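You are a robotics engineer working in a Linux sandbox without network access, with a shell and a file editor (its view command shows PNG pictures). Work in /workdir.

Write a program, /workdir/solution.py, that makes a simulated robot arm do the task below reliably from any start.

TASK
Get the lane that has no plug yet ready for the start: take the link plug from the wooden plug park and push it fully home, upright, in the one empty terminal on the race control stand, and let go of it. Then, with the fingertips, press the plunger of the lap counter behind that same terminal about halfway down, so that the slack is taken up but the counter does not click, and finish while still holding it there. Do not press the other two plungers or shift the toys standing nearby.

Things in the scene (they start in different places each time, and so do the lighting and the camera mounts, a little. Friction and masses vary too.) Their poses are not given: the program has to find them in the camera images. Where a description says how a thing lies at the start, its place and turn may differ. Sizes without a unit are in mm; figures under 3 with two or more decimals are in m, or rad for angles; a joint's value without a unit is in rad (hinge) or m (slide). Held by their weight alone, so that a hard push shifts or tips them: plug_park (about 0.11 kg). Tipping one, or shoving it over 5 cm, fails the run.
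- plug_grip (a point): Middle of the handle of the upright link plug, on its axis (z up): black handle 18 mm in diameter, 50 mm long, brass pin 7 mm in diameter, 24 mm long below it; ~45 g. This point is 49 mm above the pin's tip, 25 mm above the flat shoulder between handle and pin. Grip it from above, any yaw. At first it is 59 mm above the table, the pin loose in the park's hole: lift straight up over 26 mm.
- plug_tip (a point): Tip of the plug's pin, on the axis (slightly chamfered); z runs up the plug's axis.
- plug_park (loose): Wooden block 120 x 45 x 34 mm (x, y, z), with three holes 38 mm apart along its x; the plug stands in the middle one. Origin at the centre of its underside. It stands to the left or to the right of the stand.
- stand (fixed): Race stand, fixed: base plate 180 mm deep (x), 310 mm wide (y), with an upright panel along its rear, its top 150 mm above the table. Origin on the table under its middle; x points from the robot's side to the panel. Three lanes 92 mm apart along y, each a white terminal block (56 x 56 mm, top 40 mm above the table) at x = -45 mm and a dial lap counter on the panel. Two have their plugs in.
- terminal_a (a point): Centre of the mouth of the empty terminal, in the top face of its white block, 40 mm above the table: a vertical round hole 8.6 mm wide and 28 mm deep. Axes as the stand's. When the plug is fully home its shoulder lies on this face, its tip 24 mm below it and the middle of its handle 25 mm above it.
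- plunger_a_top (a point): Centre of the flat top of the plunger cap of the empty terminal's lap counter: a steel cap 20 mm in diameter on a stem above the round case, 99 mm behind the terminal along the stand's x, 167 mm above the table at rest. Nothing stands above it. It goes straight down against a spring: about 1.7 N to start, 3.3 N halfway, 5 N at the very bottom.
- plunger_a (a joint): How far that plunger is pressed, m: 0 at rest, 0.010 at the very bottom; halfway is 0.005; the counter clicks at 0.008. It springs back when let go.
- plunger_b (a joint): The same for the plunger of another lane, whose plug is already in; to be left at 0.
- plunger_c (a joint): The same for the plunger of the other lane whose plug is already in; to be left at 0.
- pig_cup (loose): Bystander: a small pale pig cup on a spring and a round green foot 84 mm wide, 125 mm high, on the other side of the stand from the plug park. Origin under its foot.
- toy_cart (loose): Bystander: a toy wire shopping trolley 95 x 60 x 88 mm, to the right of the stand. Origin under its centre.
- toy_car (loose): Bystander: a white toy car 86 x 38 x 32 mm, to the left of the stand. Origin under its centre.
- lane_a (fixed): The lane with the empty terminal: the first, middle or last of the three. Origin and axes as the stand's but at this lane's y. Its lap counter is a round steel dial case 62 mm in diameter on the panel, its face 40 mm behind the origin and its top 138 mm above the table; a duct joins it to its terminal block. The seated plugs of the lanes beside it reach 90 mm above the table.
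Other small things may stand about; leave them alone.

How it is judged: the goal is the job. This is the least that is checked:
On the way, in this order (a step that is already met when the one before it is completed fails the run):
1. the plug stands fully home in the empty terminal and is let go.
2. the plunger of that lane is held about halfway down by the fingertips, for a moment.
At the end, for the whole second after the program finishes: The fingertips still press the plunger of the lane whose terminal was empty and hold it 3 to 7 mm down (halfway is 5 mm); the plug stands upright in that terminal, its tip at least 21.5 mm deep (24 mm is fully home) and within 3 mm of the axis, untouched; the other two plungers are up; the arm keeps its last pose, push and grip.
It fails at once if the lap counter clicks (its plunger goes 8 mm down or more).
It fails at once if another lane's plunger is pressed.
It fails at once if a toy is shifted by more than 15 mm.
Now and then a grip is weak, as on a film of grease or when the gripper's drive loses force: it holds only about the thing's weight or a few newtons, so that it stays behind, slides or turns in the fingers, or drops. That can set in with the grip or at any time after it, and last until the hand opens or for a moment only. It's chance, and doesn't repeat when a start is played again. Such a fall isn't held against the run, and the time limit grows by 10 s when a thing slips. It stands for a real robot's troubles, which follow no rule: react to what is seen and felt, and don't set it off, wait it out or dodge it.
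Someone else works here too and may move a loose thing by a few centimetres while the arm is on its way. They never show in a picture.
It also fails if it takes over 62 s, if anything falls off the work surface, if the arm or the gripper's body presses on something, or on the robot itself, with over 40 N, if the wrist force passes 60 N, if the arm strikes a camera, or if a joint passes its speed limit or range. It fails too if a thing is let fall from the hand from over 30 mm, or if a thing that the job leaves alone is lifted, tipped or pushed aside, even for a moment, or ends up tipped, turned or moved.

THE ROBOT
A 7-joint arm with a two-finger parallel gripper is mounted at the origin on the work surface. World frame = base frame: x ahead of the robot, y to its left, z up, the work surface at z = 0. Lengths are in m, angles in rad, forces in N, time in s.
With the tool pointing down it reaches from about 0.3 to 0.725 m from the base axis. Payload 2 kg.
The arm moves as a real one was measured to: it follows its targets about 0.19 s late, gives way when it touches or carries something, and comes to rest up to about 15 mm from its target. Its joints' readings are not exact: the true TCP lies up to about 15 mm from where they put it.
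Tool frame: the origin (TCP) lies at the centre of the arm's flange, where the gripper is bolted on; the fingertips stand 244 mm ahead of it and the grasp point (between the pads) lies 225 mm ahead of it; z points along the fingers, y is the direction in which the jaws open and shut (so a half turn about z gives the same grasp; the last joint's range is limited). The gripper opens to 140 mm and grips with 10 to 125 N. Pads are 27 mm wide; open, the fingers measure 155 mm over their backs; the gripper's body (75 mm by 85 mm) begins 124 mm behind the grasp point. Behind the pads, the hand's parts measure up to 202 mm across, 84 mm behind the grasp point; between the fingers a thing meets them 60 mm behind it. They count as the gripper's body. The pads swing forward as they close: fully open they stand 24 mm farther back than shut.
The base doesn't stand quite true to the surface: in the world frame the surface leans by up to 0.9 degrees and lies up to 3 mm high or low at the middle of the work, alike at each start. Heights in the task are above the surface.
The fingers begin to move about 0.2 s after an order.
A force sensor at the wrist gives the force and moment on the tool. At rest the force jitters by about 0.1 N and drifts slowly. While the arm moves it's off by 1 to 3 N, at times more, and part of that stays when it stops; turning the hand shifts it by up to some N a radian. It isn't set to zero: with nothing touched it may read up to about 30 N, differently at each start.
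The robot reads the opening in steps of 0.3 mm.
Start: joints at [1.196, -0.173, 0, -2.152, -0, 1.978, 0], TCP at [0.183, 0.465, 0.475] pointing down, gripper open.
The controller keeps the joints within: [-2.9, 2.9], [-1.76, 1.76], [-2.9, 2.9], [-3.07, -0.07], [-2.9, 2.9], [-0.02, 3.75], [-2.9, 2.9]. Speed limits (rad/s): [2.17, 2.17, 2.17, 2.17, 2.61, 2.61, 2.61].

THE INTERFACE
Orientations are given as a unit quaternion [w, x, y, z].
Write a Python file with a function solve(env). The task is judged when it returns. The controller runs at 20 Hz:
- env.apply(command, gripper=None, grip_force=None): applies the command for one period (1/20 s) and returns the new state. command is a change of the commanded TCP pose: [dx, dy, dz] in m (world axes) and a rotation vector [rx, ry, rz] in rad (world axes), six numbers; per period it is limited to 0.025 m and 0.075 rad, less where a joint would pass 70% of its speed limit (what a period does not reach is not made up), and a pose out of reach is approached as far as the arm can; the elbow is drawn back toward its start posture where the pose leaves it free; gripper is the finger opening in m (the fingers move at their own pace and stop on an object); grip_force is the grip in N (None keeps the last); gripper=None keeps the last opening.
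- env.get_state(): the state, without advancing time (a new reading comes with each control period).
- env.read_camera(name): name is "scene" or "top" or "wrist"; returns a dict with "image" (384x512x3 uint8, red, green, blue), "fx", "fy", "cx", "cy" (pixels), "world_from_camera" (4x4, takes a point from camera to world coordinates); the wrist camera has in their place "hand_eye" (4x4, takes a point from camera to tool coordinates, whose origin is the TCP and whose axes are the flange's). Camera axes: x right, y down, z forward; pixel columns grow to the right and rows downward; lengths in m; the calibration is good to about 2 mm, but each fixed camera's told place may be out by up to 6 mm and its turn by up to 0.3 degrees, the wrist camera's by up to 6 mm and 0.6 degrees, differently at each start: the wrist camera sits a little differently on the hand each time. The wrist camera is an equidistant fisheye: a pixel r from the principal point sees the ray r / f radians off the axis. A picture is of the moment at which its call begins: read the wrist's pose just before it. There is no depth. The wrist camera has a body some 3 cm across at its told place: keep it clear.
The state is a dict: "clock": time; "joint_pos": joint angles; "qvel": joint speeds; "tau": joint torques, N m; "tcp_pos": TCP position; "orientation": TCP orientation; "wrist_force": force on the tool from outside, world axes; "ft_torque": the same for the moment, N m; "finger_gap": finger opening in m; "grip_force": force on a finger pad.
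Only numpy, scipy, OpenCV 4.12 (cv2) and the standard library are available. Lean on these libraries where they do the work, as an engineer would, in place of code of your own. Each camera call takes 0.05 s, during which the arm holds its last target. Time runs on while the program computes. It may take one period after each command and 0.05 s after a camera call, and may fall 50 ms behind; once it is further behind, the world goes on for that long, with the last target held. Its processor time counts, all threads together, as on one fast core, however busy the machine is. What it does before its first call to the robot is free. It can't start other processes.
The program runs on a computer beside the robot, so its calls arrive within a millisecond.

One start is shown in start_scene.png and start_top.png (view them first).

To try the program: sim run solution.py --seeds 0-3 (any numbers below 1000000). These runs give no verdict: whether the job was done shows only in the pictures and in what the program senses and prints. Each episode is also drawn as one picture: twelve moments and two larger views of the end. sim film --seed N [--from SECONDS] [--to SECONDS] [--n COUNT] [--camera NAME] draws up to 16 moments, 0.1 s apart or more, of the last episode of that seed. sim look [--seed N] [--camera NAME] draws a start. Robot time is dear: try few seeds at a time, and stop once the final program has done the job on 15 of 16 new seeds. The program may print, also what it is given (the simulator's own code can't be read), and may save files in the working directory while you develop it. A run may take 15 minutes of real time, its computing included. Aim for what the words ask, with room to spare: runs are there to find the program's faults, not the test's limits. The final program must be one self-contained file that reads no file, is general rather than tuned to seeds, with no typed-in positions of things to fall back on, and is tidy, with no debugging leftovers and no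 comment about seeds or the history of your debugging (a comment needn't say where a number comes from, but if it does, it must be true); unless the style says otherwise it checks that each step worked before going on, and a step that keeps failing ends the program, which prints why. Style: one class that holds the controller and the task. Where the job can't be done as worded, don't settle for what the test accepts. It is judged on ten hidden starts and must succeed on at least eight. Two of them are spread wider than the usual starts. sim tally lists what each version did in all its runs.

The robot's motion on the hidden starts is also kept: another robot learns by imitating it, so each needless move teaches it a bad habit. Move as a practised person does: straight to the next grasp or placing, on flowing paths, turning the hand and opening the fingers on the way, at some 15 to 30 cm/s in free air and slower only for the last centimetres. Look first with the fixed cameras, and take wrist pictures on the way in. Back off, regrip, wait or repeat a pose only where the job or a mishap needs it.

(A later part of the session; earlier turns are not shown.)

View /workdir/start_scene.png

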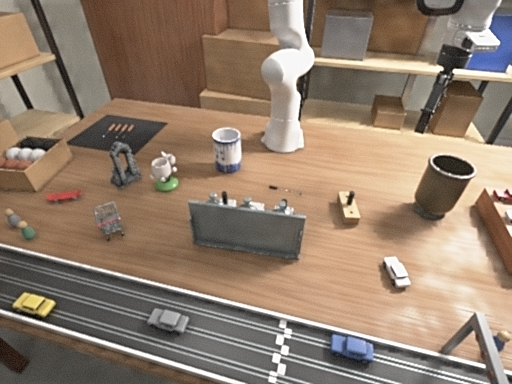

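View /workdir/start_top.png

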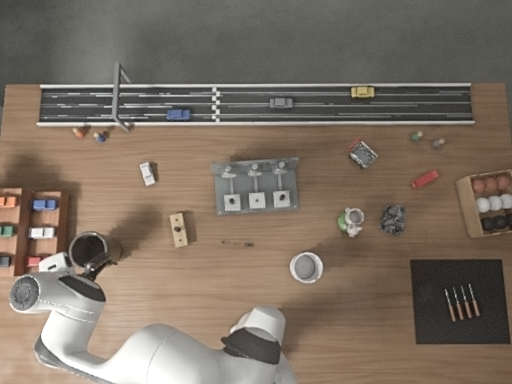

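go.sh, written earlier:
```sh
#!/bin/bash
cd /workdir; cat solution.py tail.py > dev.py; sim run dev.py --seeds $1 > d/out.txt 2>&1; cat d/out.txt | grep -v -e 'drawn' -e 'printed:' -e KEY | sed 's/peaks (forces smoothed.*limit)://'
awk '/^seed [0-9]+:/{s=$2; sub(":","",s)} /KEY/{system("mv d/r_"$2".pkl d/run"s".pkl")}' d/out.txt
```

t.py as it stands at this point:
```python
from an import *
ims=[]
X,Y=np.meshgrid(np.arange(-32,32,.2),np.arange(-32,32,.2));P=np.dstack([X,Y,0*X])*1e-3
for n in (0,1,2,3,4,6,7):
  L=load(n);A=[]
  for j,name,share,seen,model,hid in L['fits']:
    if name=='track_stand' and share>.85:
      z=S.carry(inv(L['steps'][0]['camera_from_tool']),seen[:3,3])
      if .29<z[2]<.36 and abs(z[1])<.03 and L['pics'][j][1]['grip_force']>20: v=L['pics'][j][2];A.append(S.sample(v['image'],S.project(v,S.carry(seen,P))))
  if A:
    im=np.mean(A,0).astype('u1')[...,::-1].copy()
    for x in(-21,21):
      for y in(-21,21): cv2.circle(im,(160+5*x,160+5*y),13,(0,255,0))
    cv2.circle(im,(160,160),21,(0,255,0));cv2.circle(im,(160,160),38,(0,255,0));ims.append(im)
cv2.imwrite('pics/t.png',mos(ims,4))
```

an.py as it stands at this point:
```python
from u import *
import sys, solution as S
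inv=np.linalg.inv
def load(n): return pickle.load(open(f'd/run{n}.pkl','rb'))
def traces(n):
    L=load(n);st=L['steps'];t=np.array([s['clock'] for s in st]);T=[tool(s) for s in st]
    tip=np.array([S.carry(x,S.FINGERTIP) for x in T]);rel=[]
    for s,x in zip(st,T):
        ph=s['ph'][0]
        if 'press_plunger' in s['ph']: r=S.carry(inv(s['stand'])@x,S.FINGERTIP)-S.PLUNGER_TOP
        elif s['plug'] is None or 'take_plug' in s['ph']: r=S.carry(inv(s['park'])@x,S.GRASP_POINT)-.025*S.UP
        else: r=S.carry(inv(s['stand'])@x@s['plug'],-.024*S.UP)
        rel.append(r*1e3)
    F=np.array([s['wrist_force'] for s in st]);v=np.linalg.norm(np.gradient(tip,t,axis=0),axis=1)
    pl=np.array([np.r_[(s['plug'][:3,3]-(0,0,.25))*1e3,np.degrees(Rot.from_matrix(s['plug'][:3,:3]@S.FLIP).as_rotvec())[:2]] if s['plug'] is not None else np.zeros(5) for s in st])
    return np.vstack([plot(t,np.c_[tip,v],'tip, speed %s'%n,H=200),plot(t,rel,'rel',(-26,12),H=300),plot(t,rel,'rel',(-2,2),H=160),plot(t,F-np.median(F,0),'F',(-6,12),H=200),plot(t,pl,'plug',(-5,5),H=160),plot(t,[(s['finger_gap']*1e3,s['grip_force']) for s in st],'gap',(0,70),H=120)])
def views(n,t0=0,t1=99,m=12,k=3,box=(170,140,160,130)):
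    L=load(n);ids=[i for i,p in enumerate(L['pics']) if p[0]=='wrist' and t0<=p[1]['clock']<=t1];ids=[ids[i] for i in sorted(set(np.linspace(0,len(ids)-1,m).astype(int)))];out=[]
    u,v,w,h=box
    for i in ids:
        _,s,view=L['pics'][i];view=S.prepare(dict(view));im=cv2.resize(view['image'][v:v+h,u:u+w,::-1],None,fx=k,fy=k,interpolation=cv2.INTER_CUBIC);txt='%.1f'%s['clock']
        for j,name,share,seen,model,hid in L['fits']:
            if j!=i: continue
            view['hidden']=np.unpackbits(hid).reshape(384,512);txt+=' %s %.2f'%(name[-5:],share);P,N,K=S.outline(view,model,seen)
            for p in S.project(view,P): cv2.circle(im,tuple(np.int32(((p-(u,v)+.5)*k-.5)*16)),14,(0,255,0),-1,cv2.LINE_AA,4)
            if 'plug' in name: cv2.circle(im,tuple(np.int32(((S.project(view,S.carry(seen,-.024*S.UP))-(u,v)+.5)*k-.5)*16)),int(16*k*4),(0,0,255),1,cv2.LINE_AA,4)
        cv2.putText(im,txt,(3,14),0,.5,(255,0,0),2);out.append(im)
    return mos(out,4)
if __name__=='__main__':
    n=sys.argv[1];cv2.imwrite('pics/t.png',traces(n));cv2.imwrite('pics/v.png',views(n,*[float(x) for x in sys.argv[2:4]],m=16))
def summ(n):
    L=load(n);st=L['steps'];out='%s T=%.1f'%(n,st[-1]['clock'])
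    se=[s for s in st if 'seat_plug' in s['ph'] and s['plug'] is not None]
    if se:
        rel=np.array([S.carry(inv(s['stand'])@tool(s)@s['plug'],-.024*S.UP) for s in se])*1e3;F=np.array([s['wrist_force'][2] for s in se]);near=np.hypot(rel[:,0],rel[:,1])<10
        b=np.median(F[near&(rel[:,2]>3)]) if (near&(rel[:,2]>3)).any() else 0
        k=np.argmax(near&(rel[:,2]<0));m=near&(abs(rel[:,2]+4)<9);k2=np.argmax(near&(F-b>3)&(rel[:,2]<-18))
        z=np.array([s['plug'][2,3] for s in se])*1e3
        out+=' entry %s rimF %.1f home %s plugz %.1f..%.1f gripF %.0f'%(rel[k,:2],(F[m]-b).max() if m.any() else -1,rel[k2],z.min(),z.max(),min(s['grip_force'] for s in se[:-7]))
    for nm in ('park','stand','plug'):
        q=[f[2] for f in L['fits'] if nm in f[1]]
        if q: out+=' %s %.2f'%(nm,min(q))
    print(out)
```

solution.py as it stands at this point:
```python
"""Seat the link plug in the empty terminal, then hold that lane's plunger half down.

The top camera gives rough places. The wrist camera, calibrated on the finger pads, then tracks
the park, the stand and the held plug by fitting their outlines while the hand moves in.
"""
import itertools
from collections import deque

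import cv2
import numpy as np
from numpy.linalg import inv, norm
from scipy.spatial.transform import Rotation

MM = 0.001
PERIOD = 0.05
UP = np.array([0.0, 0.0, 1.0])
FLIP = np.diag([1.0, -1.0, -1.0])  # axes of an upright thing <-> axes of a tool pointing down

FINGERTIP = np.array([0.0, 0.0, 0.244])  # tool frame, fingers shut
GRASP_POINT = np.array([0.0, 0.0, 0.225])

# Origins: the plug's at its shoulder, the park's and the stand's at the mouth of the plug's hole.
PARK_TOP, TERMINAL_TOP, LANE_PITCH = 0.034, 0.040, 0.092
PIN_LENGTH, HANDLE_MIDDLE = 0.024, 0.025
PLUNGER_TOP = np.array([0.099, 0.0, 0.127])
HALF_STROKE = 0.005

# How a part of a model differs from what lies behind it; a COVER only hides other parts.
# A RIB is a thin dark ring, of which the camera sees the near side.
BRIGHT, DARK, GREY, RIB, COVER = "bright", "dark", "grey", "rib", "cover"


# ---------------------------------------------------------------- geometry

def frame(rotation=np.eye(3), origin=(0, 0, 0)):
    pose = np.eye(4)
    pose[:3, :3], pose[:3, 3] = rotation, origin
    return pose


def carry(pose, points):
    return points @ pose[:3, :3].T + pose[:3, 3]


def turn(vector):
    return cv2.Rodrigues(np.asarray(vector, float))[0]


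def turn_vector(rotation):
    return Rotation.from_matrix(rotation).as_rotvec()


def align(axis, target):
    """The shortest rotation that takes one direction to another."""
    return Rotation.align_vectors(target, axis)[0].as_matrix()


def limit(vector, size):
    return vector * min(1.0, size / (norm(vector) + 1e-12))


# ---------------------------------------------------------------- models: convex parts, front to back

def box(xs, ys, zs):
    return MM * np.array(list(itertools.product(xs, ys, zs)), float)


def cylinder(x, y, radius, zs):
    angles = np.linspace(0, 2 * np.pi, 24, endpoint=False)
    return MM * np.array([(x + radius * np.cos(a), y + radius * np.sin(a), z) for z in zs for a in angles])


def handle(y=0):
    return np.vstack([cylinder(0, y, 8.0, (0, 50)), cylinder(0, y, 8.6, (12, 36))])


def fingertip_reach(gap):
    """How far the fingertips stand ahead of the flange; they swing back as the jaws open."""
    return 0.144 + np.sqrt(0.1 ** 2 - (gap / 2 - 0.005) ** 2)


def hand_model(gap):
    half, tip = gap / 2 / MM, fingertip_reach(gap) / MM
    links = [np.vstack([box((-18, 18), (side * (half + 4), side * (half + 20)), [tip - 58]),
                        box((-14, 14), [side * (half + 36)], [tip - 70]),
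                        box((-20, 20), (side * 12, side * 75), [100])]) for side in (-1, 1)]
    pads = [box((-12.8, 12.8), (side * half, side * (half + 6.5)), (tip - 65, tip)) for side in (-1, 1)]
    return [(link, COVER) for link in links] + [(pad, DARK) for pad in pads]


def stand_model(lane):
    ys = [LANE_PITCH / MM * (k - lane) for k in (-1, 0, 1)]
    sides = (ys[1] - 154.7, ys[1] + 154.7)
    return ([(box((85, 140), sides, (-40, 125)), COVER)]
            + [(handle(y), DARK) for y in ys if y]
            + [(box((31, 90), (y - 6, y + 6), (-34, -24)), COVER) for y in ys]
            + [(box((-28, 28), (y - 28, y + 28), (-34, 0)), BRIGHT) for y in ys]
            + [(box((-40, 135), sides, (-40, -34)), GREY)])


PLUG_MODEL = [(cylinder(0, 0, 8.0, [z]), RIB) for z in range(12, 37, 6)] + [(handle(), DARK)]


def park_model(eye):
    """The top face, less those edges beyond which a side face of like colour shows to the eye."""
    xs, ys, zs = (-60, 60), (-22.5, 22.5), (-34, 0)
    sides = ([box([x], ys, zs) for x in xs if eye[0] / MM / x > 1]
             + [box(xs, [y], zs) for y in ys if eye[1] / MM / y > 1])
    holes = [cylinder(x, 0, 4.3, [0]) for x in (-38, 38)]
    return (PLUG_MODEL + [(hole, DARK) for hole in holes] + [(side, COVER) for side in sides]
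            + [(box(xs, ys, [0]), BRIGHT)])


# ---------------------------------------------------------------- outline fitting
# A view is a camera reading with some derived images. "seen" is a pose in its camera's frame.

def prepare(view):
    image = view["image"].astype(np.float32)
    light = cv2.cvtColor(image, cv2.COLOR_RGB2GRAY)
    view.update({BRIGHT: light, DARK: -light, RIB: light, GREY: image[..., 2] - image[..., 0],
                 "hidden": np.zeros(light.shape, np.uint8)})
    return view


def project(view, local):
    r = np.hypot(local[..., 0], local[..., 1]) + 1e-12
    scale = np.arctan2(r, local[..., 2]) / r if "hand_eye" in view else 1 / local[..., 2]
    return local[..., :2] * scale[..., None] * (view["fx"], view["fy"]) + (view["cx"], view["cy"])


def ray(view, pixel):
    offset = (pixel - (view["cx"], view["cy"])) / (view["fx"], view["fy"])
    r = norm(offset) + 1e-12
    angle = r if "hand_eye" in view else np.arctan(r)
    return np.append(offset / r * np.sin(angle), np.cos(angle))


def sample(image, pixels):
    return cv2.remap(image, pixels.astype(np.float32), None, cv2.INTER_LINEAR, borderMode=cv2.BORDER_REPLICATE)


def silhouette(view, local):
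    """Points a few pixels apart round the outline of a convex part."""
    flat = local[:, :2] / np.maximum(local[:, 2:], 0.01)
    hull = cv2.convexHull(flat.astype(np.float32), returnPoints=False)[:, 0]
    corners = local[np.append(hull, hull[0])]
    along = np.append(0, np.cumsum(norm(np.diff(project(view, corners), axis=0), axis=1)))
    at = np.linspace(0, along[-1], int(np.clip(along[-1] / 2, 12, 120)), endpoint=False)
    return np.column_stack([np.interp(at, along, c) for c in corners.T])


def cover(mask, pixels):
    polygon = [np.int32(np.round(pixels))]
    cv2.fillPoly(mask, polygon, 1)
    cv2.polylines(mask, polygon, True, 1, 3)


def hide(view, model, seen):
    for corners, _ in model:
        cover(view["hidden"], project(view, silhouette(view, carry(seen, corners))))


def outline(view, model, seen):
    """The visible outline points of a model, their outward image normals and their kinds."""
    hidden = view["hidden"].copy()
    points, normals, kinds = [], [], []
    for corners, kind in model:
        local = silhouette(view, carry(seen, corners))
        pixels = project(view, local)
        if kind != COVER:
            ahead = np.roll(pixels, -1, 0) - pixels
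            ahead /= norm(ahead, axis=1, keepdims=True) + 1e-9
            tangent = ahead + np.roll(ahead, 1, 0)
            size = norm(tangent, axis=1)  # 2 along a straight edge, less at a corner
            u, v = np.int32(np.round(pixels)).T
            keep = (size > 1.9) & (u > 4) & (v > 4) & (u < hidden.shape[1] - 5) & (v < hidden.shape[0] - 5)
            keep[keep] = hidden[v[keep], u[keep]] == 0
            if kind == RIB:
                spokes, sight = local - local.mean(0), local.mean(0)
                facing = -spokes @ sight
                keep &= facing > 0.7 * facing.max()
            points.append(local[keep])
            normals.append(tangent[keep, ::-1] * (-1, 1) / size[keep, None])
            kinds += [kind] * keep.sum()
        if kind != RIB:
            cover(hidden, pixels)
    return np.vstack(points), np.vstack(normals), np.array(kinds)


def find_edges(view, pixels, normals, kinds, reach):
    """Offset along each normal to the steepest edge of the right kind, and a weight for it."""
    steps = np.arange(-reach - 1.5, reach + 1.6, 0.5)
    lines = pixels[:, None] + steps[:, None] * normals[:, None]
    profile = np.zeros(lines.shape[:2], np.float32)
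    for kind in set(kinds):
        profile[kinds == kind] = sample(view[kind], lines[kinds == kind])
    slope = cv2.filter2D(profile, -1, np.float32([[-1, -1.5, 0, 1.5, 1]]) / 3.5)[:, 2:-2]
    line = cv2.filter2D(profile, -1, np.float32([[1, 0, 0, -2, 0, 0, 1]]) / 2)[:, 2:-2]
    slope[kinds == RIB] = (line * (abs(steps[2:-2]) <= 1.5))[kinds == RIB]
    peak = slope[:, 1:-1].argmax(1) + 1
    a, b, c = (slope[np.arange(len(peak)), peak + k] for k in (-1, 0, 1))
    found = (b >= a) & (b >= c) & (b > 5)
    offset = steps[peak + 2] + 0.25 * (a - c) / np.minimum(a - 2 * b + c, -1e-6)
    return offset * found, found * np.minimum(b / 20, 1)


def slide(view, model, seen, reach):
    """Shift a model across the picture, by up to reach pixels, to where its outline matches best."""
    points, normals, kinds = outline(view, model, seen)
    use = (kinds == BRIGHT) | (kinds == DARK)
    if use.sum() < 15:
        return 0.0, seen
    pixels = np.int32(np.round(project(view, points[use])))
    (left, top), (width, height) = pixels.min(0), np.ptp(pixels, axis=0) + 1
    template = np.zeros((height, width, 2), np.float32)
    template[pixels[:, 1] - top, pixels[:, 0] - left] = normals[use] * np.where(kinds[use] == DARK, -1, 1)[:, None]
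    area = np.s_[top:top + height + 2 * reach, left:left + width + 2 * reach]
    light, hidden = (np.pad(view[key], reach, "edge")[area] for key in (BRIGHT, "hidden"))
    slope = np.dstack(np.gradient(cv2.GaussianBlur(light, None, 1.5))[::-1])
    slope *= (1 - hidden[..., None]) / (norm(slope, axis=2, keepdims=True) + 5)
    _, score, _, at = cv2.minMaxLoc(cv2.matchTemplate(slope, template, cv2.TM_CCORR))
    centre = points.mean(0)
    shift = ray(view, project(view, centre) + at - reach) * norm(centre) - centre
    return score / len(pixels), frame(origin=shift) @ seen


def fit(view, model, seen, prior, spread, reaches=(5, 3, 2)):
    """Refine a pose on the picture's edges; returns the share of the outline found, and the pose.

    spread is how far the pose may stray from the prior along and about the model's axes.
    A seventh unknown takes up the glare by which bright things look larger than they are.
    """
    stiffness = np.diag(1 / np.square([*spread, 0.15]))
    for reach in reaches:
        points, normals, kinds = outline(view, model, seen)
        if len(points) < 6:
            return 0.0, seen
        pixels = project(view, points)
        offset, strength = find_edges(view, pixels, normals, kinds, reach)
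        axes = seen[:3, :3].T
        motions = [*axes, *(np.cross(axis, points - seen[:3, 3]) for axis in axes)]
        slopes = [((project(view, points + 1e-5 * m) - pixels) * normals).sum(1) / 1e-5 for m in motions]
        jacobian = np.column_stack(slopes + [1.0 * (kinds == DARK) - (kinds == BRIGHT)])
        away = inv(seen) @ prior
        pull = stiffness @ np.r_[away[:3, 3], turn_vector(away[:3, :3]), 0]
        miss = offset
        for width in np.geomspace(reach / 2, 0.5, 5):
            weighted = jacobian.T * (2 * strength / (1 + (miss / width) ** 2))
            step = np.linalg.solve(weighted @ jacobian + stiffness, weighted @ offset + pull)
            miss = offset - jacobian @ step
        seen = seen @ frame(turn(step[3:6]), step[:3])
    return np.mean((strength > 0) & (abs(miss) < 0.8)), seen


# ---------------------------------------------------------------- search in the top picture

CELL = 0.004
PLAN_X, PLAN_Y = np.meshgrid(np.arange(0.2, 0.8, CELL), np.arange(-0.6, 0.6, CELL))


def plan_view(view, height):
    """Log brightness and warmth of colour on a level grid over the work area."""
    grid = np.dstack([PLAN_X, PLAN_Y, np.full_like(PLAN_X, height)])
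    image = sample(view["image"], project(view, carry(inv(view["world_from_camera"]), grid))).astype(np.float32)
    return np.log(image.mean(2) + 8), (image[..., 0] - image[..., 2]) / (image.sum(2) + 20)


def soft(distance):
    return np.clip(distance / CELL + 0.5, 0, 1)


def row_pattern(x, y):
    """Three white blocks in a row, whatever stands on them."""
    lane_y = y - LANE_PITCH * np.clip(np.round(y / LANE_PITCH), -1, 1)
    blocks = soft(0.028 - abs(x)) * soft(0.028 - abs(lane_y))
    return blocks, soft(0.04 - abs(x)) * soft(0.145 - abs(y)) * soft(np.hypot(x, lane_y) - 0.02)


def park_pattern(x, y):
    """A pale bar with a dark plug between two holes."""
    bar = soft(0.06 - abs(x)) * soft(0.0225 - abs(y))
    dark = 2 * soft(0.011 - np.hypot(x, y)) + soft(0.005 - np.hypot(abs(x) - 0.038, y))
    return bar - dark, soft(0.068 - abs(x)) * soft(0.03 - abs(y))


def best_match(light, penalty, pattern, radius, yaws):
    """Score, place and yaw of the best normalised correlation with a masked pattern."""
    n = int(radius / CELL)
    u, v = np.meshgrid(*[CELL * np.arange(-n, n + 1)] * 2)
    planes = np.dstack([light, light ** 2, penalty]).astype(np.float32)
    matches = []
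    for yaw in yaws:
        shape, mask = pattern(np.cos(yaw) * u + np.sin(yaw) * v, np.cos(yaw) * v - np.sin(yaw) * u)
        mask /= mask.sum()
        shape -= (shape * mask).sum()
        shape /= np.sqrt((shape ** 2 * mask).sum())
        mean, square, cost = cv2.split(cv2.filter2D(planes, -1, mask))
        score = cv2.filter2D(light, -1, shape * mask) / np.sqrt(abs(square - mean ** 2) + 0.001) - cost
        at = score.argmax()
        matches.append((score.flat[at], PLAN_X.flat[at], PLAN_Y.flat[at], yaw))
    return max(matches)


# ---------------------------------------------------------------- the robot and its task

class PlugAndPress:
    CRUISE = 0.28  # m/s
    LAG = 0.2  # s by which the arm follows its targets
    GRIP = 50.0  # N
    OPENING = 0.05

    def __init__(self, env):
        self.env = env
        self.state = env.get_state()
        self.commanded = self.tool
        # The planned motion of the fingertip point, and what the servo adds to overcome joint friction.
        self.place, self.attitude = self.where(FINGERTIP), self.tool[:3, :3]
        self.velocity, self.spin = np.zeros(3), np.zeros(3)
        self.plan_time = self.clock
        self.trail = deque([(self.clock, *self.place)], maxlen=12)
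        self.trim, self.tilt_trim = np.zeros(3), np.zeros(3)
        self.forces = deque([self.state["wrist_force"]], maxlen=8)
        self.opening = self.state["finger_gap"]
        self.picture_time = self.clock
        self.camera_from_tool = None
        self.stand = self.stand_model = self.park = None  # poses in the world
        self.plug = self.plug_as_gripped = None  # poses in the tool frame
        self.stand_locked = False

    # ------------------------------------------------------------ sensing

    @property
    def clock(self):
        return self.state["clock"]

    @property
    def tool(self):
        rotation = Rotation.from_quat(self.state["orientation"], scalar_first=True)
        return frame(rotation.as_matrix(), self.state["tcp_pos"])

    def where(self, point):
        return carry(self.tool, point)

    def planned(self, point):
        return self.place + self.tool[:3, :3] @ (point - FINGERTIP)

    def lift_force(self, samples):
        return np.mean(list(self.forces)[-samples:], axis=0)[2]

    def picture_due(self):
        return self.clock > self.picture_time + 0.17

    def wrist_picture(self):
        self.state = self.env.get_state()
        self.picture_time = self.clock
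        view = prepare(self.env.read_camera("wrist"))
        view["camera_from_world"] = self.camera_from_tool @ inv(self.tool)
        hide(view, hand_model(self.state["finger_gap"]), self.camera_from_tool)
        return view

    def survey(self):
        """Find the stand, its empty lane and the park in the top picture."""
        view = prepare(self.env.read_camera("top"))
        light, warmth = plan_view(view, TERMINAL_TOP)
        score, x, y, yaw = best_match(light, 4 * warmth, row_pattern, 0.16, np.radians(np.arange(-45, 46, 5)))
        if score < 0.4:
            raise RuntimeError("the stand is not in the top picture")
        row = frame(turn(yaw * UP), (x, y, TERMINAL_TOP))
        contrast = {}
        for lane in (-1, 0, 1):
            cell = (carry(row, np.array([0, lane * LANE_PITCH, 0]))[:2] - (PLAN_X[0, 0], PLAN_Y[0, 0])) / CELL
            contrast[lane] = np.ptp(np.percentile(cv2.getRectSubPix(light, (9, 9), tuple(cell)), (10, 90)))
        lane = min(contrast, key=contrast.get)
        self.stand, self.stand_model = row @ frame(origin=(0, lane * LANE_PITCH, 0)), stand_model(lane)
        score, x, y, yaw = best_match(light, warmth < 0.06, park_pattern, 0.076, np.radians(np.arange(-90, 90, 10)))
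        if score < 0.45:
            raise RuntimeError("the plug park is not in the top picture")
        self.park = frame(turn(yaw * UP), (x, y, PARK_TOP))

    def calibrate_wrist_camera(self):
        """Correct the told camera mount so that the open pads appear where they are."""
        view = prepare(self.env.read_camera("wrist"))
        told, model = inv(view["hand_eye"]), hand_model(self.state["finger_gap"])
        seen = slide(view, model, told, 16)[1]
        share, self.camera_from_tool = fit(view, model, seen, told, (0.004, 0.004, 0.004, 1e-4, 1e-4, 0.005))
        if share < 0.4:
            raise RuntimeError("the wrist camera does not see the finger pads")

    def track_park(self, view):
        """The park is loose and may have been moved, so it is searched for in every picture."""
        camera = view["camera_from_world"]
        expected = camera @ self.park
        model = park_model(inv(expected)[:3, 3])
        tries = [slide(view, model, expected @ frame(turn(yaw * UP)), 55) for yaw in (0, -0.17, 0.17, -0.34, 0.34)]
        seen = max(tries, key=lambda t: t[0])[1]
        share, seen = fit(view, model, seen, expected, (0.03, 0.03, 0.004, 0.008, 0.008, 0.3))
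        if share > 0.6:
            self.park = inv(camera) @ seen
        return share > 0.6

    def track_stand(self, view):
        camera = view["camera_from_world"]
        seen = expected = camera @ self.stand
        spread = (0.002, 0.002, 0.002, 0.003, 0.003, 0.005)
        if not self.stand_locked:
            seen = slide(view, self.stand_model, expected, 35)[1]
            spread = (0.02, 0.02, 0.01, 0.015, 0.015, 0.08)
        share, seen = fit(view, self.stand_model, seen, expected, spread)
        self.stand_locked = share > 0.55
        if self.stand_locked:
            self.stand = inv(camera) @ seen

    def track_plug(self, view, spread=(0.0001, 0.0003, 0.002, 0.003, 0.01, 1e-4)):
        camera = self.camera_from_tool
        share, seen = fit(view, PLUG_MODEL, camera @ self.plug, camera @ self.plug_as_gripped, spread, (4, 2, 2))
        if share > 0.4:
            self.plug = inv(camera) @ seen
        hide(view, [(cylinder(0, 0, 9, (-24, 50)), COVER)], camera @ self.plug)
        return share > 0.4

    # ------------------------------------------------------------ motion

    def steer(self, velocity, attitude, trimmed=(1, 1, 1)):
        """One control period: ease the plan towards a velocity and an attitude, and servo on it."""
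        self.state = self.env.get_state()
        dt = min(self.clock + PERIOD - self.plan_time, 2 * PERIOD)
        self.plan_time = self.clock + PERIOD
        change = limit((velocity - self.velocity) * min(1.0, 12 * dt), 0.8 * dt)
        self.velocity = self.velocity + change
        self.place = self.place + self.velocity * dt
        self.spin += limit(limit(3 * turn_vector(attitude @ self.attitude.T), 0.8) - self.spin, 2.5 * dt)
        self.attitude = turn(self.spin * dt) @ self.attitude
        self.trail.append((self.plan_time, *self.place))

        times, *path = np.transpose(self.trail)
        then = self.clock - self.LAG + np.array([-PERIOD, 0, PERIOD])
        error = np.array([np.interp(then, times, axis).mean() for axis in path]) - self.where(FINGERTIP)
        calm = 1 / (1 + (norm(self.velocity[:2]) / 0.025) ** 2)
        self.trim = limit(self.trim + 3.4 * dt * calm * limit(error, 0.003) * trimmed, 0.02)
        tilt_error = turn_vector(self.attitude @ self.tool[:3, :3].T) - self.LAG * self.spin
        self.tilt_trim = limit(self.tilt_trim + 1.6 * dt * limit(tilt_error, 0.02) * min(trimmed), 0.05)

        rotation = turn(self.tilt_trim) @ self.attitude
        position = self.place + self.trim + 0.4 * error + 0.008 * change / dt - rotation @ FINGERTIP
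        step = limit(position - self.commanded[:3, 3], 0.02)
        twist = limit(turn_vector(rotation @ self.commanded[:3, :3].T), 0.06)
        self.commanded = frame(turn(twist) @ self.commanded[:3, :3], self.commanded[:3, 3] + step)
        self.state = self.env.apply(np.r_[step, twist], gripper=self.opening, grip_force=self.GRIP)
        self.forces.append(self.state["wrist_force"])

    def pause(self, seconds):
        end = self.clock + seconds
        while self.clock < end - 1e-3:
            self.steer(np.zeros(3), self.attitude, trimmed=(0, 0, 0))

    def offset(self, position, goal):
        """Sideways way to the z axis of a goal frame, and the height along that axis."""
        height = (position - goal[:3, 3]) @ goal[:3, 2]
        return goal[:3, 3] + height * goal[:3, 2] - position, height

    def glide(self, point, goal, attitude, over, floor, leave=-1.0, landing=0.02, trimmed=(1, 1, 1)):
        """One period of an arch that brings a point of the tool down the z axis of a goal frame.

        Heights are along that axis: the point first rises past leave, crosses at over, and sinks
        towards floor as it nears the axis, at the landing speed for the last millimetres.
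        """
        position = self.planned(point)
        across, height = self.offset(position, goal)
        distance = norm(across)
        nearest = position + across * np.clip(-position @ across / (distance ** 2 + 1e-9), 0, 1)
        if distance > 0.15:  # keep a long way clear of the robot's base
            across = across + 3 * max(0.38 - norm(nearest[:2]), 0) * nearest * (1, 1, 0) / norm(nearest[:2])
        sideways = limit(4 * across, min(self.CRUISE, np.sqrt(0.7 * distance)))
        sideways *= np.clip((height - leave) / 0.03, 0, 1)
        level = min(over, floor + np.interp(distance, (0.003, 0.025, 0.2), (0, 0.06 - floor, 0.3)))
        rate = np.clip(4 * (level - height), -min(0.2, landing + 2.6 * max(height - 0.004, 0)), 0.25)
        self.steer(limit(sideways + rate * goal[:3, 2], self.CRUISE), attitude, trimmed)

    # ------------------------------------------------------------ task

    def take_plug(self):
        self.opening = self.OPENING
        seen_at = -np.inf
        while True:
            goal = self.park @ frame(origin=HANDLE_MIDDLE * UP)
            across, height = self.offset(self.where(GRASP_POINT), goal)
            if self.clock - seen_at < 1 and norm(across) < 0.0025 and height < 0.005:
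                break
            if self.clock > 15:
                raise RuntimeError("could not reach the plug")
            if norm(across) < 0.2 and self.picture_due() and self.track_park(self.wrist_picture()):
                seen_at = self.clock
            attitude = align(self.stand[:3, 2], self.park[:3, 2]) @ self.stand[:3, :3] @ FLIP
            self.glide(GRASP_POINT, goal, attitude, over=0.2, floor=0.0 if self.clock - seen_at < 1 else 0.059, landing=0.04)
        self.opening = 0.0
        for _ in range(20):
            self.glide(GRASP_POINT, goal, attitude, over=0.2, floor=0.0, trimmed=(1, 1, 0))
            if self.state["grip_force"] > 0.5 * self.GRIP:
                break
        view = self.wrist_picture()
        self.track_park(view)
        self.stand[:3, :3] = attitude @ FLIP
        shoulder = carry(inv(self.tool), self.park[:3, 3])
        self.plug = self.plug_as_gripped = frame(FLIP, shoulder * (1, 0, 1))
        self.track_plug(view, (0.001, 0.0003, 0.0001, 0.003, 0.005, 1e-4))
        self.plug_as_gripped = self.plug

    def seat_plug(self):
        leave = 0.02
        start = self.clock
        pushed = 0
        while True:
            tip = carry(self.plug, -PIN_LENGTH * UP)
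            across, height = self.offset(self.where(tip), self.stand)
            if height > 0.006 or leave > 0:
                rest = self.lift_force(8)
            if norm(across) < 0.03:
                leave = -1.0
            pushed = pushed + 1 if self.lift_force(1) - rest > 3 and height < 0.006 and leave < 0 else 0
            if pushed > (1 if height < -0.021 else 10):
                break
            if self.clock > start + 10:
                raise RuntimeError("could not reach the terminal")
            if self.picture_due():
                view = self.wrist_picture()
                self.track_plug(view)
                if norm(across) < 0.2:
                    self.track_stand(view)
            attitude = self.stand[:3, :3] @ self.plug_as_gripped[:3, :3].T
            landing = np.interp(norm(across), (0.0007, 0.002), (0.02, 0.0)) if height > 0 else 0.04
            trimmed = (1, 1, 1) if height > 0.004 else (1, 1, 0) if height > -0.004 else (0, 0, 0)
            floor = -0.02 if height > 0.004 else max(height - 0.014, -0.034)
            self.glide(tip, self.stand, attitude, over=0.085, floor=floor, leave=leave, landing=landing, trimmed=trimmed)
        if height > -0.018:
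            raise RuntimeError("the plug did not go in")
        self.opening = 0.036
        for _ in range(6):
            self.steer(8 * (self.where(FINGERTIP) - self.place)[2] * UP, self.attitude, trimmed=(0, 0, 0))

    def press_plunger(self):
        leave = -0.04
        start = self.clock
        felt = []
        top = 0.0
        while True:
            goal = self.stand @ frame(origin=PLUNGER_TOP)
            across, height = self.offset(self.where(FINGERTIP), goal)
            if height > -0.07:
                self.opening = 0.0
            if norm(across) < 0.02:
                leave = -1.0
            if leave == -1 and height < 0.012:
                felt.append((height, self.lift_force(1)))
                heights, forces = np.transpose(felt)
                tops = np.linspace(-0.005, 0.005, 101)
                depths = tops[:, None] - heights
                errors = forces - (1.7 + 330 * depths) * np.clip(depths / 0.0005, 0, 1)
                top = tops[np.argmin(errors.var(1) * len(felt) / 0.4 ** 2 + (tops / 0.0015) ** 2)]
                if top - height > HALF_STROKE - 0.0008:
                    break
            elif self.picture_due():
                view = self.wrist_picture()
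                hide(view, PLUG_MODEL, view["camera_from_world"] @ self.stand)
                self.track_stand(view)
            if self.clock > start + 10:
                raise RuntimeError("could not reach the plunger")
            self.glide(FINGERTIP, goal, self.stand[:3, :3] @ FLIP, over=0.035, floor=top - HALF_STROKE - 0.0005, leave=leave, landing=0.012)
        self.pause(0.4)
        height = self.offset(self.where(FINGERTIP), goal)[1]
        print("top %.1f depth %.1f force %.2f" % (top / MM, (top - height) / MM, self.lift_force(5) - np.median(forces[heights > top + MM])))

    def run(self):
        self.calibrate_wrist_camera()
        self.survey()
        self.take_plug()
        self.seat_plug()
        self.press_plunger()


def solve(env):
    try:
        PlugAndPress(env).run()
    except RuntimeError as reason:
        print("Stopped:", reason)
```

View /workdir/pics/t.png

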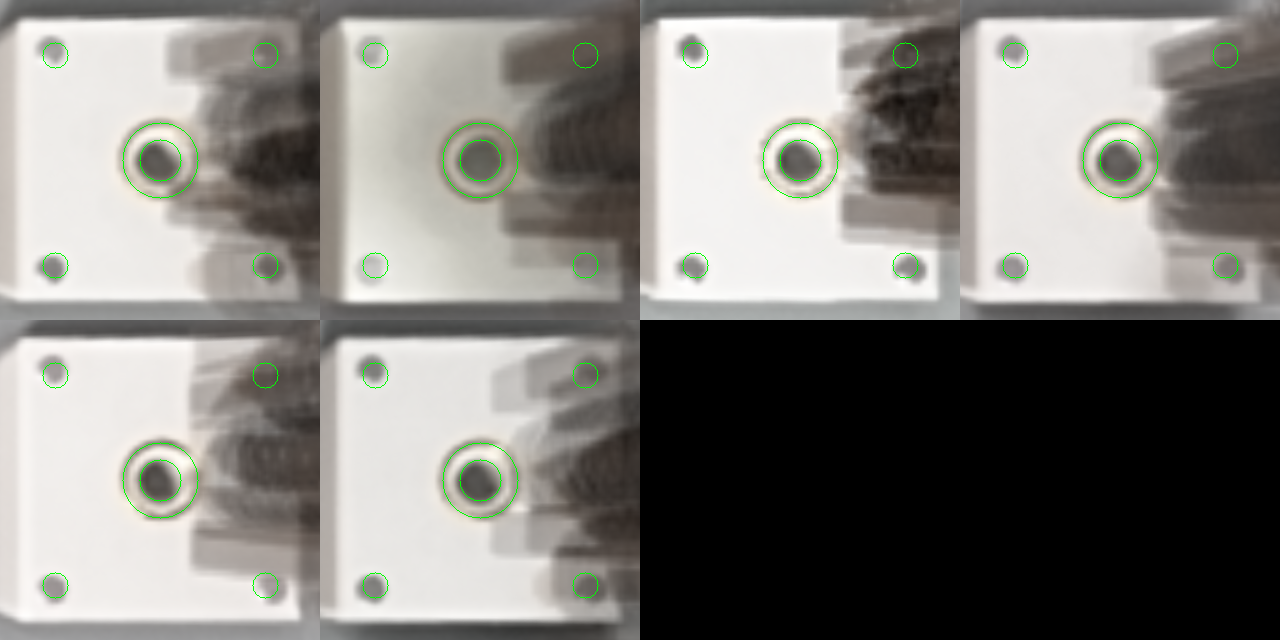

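```bash
cd /workdir; python3 - <<'E'
s=open('solution.py').read()
a=s.index("def stand_model");b=s.index("PLUG_MODEL = ")
s=s[:a]+'''def stand_model(lane):
    ys = [LANE_PITCH / MM * (k - lane) for k in (-1, 0, 1)]
    sides = (ys[1] - 154.7, ys[1] + 154.7)
    panel, plate = box((85, 140), sides, (-40, 125)), box((-40, 135), sides, (-40, -34))
    ducts = [box((31, 90), (y - 6, y + 6), (-34, -24)) for y in ys]
    screws = [cylinder(x, y + dy, 2.5, [0]) for y in ys for x in (-22, 22) for dy in (-22, 22)]
    blocks = [box((-28, 28), (y - 28, y + 28), zs) for y in ys for zs in ([0], (-34, 0))]
    return ([(panel, COVER)] + [(handle(y), DARK) for y in ys if y] + [(duct, COVER) for duct in ducts]
            + [(cylinder(0, 0, 7.6, [0]), RIB), (cylinder(0, 0, 4.3, [0]), DARK)] + [(screw, DARK) for screw in screws]
            + [(block, BRIGHT) for block in blocks] + [(plate, GREY)])


'''+s[b:]
a=s.index("    use = (kinds == BRIGHT)");b=s.index("    centre = points.mean(0)")
s=s[:a]+'''    if len(points) < 15:
        return 0.0, seen
    pixels = np.int32(np.round(project(view, points)))
    (left, top), (width, height) = pixels.min(0), np.ptp(pixels, axis=0) + 1
    area = np.s_[top:top + height + 2 * reach, left:left + width + 2 * reach]
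    visible = 1 - np.pad(view["hidden"], reach, "edge")[area][..., None]
    match = np.zeros((2 * reach + 1, 2 * reach + 1), np.float32)
    for channel, sign in ((BRIGHT, 1 * (kinds == BRIGHT) - (kinds == DARK)), (GREY, 1 * (kinds == GREY))):
        if sign.any():
            template = np.zeros((height, width, 2), np.float32)
            template[pixels[:, 1] - top, pixels[:, 0] - left] = normals * sign[:, None]
            image = cv2.GaussianBlur(np.pad(view[channel], reach, "edge")[area], None, 1.5)
            slope = np.dstack(np.gradient(image)[::-1])
            slope *= visible / (norm(slope, axis=2, keepdims=True) + 5)
            match += cv2.matchTemplate(slope, template, cv2.TM_CCORR)
    _, score, _, at = cv2.minMaxLoc(match)
'''+s[b:]
a=s.index("    def track_stand");b=s.index("    def track_plug")
s=s[:a]+'''    def track_stand(self, view):
        camera, model = view["camera_from_world"], self.stand_model
        expected = camera @ self.stand
        share = 0.0
        if self.stand_locked:
            share, seen = fit(view, model, expected, expected, (0.002, 0.002, 0.002, 0.003, 0.003, 0.005), (3, 2, 2))
        if share < 0.7:
            seen = slide(view, model, expected, 35)[1]
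            share, seen = fit(view, model, seen, expected, (0.02, 0.02, 0.01, 0.015, 0.015, 0.08), (5, 3, 2, 2))
        self.stand_locked = share >= 0.7
        if self.stand_locked:
            self.stand = inv(camera) @ seen

'''+s[b:]
open('solution.py','w').write(s)
E
cat > t.py <<'E'
from an import *
import time
cv2.setNumThreads(0)
rng=np.random.default_rng(0)
class E:
    def __init__(s,L):s.L=L
    def get_state(s):return s.L['pics'][0][1]
    def read_camera(s,n):return dict([p for p in s.L['pics'] if p[0]==n][0][2])
f0=S.fit;last=[]
def f(*a): r=f0(*a);last.append(r[0]);return r
S.fit=f
for n in range(8):
  L=load(n);r=S.PlugAndPress(E(L));r.calibrate_wrist_camera();r.survey();C=r.camera_from_tool
  r.stand[:3,:3]=[s for s in L['steps'] if s['plug'] is not None][0]['stand'][:3,:3];S0=r.stand.copy();out=[];sh=[];bad=0;no=0;N=0;tt=[];d=[]
  for j,name,share,seen,model,hid in L['fits']:
    if name!='track_stand':continue
    _,s,v=L['pics'][j];v=S.prepare(dict(v));v['hidden']=np.unpackbits(hid).reshape(384,512);v['camera_from_world']=C@inv(tool(s))
    t0=time.time();r.track_stand(v);tt.append(time.time()-t0);sh.append(last[-1]);keep=r.stand.copy(),r.stand_locked
    if share>.85:d.append((inv(seen)@v['camera_from_world']@r.stand)[:3,3]*1e3)
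    r.stand=S0@S.frame(S.turn(rng.normal(0,(.008,.008,.03))),rng.normal(0,(.008,.008,.004)));r.stand_locked=False;r.track_stand(v);N+=1
    if not r.stand_locked:no+=1
    elif np.linalg.norm((r.stand-keep[0])[:2,3])>.0015:bad+=1;print('  bad',s['clock'],last[-1],(r.stand-keep[0])[:3,3]*1e3)
    r.stand,r.stand_locked=keep
  print(n,'shares',np.array(sh)[::2],'bad',bad,'nolock',no,N,'t',np.round([np.median(tt),max(tt)],3),'diff',np.mean(d,0) if d else 0)
  _,s,v=[p for p in L['pics'] if p[0]=='wrist'][-1]
  if n!=5:
    v=S.prepare(dict(v));S.hide(v,S.hand_model(0),C);v['camera_from_world']=C@inv(tool(s));S.hide(v,S.PLUG_MODEL[-1:],v['camera_from_world']@r.stand);a=S.carry(inv(r.stand)@tool(s),S.FINGERTIP)-S.PLUNGER_TOP;r.track_stand(v);print('   end kin',a*1e3,'vis',(S.carry(inv(r.stand)@tool(s),S.FINGERTIP)-S.PLUNGER_TOP)*1e3)
E
OMP_NUM_THREADS=1 python3 t.py
```

```text
0 shares [0.91 0.89 0.9  0.89 0.87 0.92 0.9  0.87 0.89 0.96 0.92 0.93 0.94 0.93 0.93] bad 0 nolock 0 29 t [0.01 0.03] diff [-0.04 -0.06 -0.71]
   end kin [ 2.23  0.92 -4.04] vis [ 2.56  0.43 -3.95]
1 shares [0.96 0.96 0.93 0.91 0.89 0.89 0.89 0.9  0.86 0.89 0.91 0.95 0.97 0.97 0.97 0.96] bad 0 nolock 1 31 t [0.01 0.03] diff [ 0.02 -0.03 -0.27]
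   end kin [ 1.06  0.03 -3.04] vis [ 1.19 -0.48 -2.91]
2 shares [0.86 0.83 0.87 0.82 0.8  0.83 0.86 0.8  0.8  0.8  0.79 0.85 0.92 0.93 0.91] bad 0 nolock 4 29 t [0.01 0.03] diff [-0.31 -0.09  0.01]
   end kin [-1.66 -0.69 -4.13] vis [-1.58 -0.78 -4.03]
3 shares [0.87 0.86 0.85 0.84 0.84 0.82 0.82 0.78 0.78 0.78 0.81 0.9  0.88] bad 0 nolock 2 26 t [0.01 0.03] diff [-0.19 -0.16  0.08]
   end kin [-1.66  0.58 -4.57] vis [-1.33 -0.03 -4.21]
4 shares [0.87 0.87 0.92 0.86 0.89 0.91 0.92 0.87 0.86 0.82 0.94 0.94 0.95 0.95] bad 0 nolock 7 27 t [0.01 0.03] diff [-0.2  -0.02  0.13]
   end kin [ 0.64  0.42 -4.14] vis [ 0.9  -0.1  -4.02]
5 shares [0.86 0.9  0.93 0.89 0.88 0.87 0.87 0.85] bad 0 nolock 1 16 t [0.01 0.03] diff 0
6 shares [0.93 0.92 0.93 0.9  0.92 0.92 0.9  0.91 0.87 0.88 0.92 0.89 0.93 0.96] bad 0 nolock 1 28 t [0.01 0.03] diff [ 0.02 -0.06 -0.03]
   end kin [ 1.02  0.58 -4.36] vis [ 1.42  0.16 -3.89]
7 shares [0.96 0.94 0.96 0.95 0.94 0.93 0.9  0.88 0.88 0.95 0.93 0.92] bad 0 nolock 5 23 t [0.01 0.03] diff [-0.34 -0.15  0.43]
   end kin [ 0.27  0.67 -4.64] vis [ 0.64  0.22 -4.18]
```

```bash
cd /workdir; cat > t.py <<'E'
from an import *
s,c=pickle.load(open('d/s0.pkl','rb'));w=c['wrist'];W=tool(s)@w['hand_eye'];d=W[:3,:3]@S.ray(w,np.array([193,299.]));sc=c['scene'];im=sc['image'].copy()
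for z in np.arange(.1,.26,.02):
    p=W[:3,3]+d*(z-W[2,3])/d[2];q=S.project(sc,S.carry(inv(sc['world_from_camera']),p));print(p,q);cv2.circle(im,tuple(np.int32(q)),1,(0,255,0),-1)
cv2.imwrite('pics/t.png',cv2.resize(im[100:260,380:512,::-1],None,fx=4,fy=4))
E
python3 t.py
python3 - <<'E'
s=open('/workdir/solution.py').read()
a=s.index("    def track_plug");b=s.index("    # ------------------------------------------------------------ motion")
s=s[:a]+'''    def fit_plug(self, view, guess, spread):
        seen = self.camera_from_tool @ guess
        share, seen = fit(view, PLUG_MODEL, seen, seen, spread, (2, 2))
        return share, inv(self.camera_from_tool) @ seen

    def track_plug(self, view):
        """Check the plug's pose in the hand; if it has slid or turned there, find the new one."""
        share, pose = self.fit_plug(view, self.plug, (0.0001, 0.0003, 0.002, 0.002, 0.02, 1e-4))
        moved = norm(self.pin_tip(pose) - self.pin_tip(self.plug))
        if share < self.plug_share - 0.2 or moved > 0.0015 or self.grip_faltered:
            for tilts in ([0], [-0.36, -0.24, -0.12, 0.12, 0.24, 0.36]):
                for drop, tilt in itertools.product(np.arange(-0.009, 0.034, 0.003), tilts):
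                    swing = frame(turn((0, tilt, 0)), HANDLE_MIDDLE * UP) @ frame(origin=-HANDLE_MIDDLE * UP)
                    guess = frame(origin=drop * UP) @ self.plug @ swing
                    found = self.fit_plug(view, guess, (0.0001, 0.0003, 0.003, 0.002, 0.04, 1e-4))
                    if found[0] > share + 0.03:
                        share, pose = found
                if share > self.plug_share - 0.25:
                    break
            if share > 0.4 and (self.grip_faltered or norm(self.pin_tip(pose) - self.pin_tip(self.plug)) > 0.0015):
                self.plug = pose
            self.grip_faltered = False
        self.plug_share += 0.5 * (share - self.plug_share)
        hide(view, [(cylinder(0, 0, 9, (-24, 50)), COVER)], self.camera_from_tool @ self.plug)

'''+s[b:]
s=s.replace('''    def lift_force''','''    @staticmethod
    def pin_tip(plug):
        return carry(plug, -PIN_LENGTH * UP)

    @property
    def holding(self):
        return 0.012 < self.state["finger_gap"] < 0.024

    def lift_force''')
s=s.replace("        self.plug = self.plug_as_gripped = None  # poses in the tool frame\n","        self.plug = None  # pose in the tool frame\n        self.plug_share = 0.0  # how much of the held plug's outline is usually found\n        self.grip_faltered = False\n")
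s=s.replace('''        self.forces.append(self.state["wrist_force"])
''','''        self.forces.append(self.state["wrist_force"])
        self.grip_faltered |= self.state["grip_force"] < 0.4 * self.GRIP
''')
s=s.replace("leave=-1.0, landing=0.02, trimmed=(1, 1, 1)):","leave=-1.0, landing=0.02, trimmed=(1, 1, 1), caution=0.0):")
s=s.replace("max(height - 0.004, 0)","max(height - 0.004 - caution, 0)")
a=s.index("    def take_plug");b=s.index("    def press_plunger")
s=s[:a]+'''    def take_plug(self):
        self.opening = self.OPENING
        seen_at, deadline = -np.inf, self.clock + 10
        while True:
            goal = self.park @ frame(origin=HANDLE_MIDDLE * UP)
            across, height = self.offset(self.where(GRASP_POINT), goal)
            sure = self.clock - seen_at < 0.7 and self.state["finger_gap"] > 0.04
            if sure and norm(across) < 0.0025 and height < 0.004:
                break
            if self.clock > deadline:
                raise RuntimeError("could not reach the plug")
            if norm(across) < 0.2 and self.picture_due() and self.track_park(self.wrist_picture()):
                seen_at = self.clock
            attitude = align(self.stand[:3, 2], self.park[:3, 2]) @ self.stand[:3, :3] @ FLIP
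            self.glide(GRASP_POINT, goal, attitude, over=0.2, floor=0.0 if sure else 0.059, landing=0.04)
        self.opening = 0.0
        for _ in range(12):
            self.glide(GRASP_POINT, goal, attitude, over=0.2, floor=0.0, trimmed=(1, 1, 0))
            if self.state["grip_force"] > 0.5 * self.GRIP:
                break
        else:
            return False
        view = self.wrist_picture()
        self.track_park(view)
        if not self.stand_locked:
            self.stand[:3, :3] = attitude @ FLIP
        shoulder = carry(inv(self.tool), self.park[:3, 3]) * (1, 0, 1)
        self.plug_share, self.plug = self.fit_plug(view, frame(FLIP, shoulder), (0.001, 0.0003, 1e-4, 0.003, 0.005, 1e-4))
        self.grip_faltered = False
        return self.holding

    def lower_plug(self, aim, leave):
        """Bring the pin down the hole's axis, shifted by aim, until it stops; returns its height there."""
        deadline = self.clock + 10
        heights = deque(maxlen=10)
        rest = self.lift_force(8)
        while self.holding:
            tip, goal = self.pin_tip(self.plug), self.stand @ frame(origin=aim)
            across, height = self.offset(self.where(tip), goal)
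            miss = norm(across)
            if height > leave + 0.02 or miss < 0.03:
                leave = -1.0
            if height > 0.006:
                rest = self.lift_force(8)
            if miss < 0.01:
                heights.append(height)
                lead = height - self.offset(self.planned(tip), goal)[1]
                home = height < -0.021 and max(self.forces[-1][2], rest) - rest > 3 and self.forces[-2][2] - rest > 2
                if home or (len(heights) == heights.maxlen and np.ptp(heights) < 0.002 and lead > 0.007):
                    return height
            if self.clock > deadline:
                raise RuntimeError("could not reach the terminal")
            if self.picture_due():
                view = self.wrist_picture()
                self.track_plug(view)
                if miss < 0.2:
                    self.track_stand(view)
            attitude = self.stand[:3, :3] @ self.plug[:3, :3].T
            if height > 0:
                floor = max(height - 0.014, -0.02) if height < 0.004 else -0.02
                self.glide(tip, goal, attitude, over=0.08, floor=floor if self.stand_locked else 0.06, leave=leave,
                           landing=np.interp(miss, (0.001, 0.003), (0.018, 0.004)), caution=min(2.5 * miss, 0.01),
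                           trimmed=(1, 1, height > 0.004))
            else:
                self.glide(tip, goal, attitude, over=0.08, floor=max(height - 0.014, -0.034), leave=leave,
                           landing=0.04, trimmed=(height > -0.004, height > -0.004, 0))
        return None

    def seat_plug(self):
        height = self.lower_plug(np.zeros(3), leave=0.02)
        if height is None:
            return False
        if height > -0.018:
            raise RuntimeError("the plug did not go in")
        self.opening = 0.036
        for _ in range(6):
            self.steer(8 * (self.where(FINGERTIP) - self.place)[2] * UP, self.attitude, trimmed=(0, 0, 0))
        return True

'''+s[b:]
s=s.replace('''        self.take_plug()
        self.seat_plug()
''','''        for _ in range(3):
            if self.take_plug() and self.seat_plug():
                break
            print("lost at", self.clock)
            self.opening = self.OPENING
            self.pause(0.4)
        else:
            raise RuntimeError("the plug keeps slipping")
''').replace("(tops / 0.0015)","(tops / 0.002)")
open('/workdir/solution.py','w').write(s)
E
sed -i "s/if 'plug' in name: cv2/if 'plug' in name and share>.5: cv2/" an.py
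./go.sh 8-15; python3 -c "
from an import *
for n in range(8,16):summ(n)"
```

View /workdir/pics/t.png

```text
[0.33 0.6  0.1 ] [458.62 192.93]
[0.32 0.59 0.12] [456.39 185.04]
[0.31 0.57 0.14] [454.14 177.09]
[0.3  0.56 0.16] [451.88 169.06]
[0.29 0.55 0.18] [449.59 160.97]
[0.28 0.54 0.2 ] [447.29 152.81]
[0.27 0.53 0.22] [444.96 144.59]
[0.26 0.52 0.24] [442.62 136.29]
seed 8: ran (12.17 s, 0.28 s of it while the program computed)
   {'wrist_N': 10.46, 'joint_speed': 0.37}
    Stopped: the plug did not go in
seed 9: ran (13.59 s, 0.34 s of it while the program computed)
   {'wrist_N': 8.99, 'joint_speed': 0.3}
    top 1.1 depth 4.7 force 3.30
seed 10: ran (16.02 s, 0.27 s of it while the program computed)
   {'wrist_N': 7.23, 'joint_speed': 0.32}
    top 0.1 depth 4.7 force 3.07
seed 11: ran (10.37 s, 0.28 s of it while the program computed)
   {'wrist_N': 11.81, 'joint_speed': 0.34}
    Stopped: the plug did not go in
seed 12: ran (13.74 s, 0.34 s of it while the program computed)
   {'wrist_N': 6.69, 'joint_speed': 0.36}
    top 1.9 depth 4.6 force 3.27
seed 13: ran (15.77 s, 0.28 s of it while the program computed)
   {'wrist_N': 7.68, 'joint_speed': 0.37}
    top 1.1 depth 5.3 force 3.32
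seed 14: ran (15.46 s, 0.26 s of it while the program computed)
   {'wrist_N': 7.7, 'joint_speed': 0.3}
    top 0.6 depth 5.6 force 3.37
seed 15: ran (15.92 s, 0.27 s of it while the program computed)
   {'wrist_N': 8.85, 'joint_speed': 0.31}
    top 2.1 depth 5.8 force 2.85
8 run
8 T=10.6 entry [2.67 0.22] rimF 9.5 home [ -90.71 -602.18  -39.5 ] plugz 248.7..250.0 gripF 13 park 0.79 stand 0.78 plug 0.16
9 T=11.9 entry [0.38 0.35] rimF 0.7 home [ -0.28  -0.09 -24.81] plugz 251.1..252.7 gripF 49 park 0.77 stand 0.83 plug 0.12
10 T=14.4 entry [ 0.21 -0.55] rimF 2.8 home [ -0.5   -0.   -22.37] plugz 250.3..250.3 gripF 49 park 0.78 stand 0.81 plug 0.83
11 T=8.8 entry [ 1.   -0.53] rimF 9.9 home [-136.54  611.2   -27.39] plugz 250.0..250.0 gripF 49 park 0.62 stand 0.63 plug 0.86
12 T=12.1 entry [1.92 0.9 ] rimF 6.3 home [ -0.86   0.72 -23.57] plugz 245.4..246.9 gripF 5 park 0.69 stand 0.60 plug 0.29
13 T=14.2 entry [-0.45 -0.1 ] rimF 0.5 home [  0.28  -0.13 -22.89] plugz 250.7..250.7 gripF 49 park 0.76 stand 0.73 plug 0.70
14 T=13.9 entry [ 0.22 -0.5 ] rimF 0.7 home [  0.19  -0.38 -24.11] plugz 251.1..251.1 gripF 49 park 0.69 stand 0.75 plug 0.57
15 T=14.3 entry [ 0.45 -0.2 ] rimF 2.9 home [ -0.01   0.38 -22.08] plugz 248.1..248.1 gripF 49 park 0.55 stand 0.51 plug 0.81
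```

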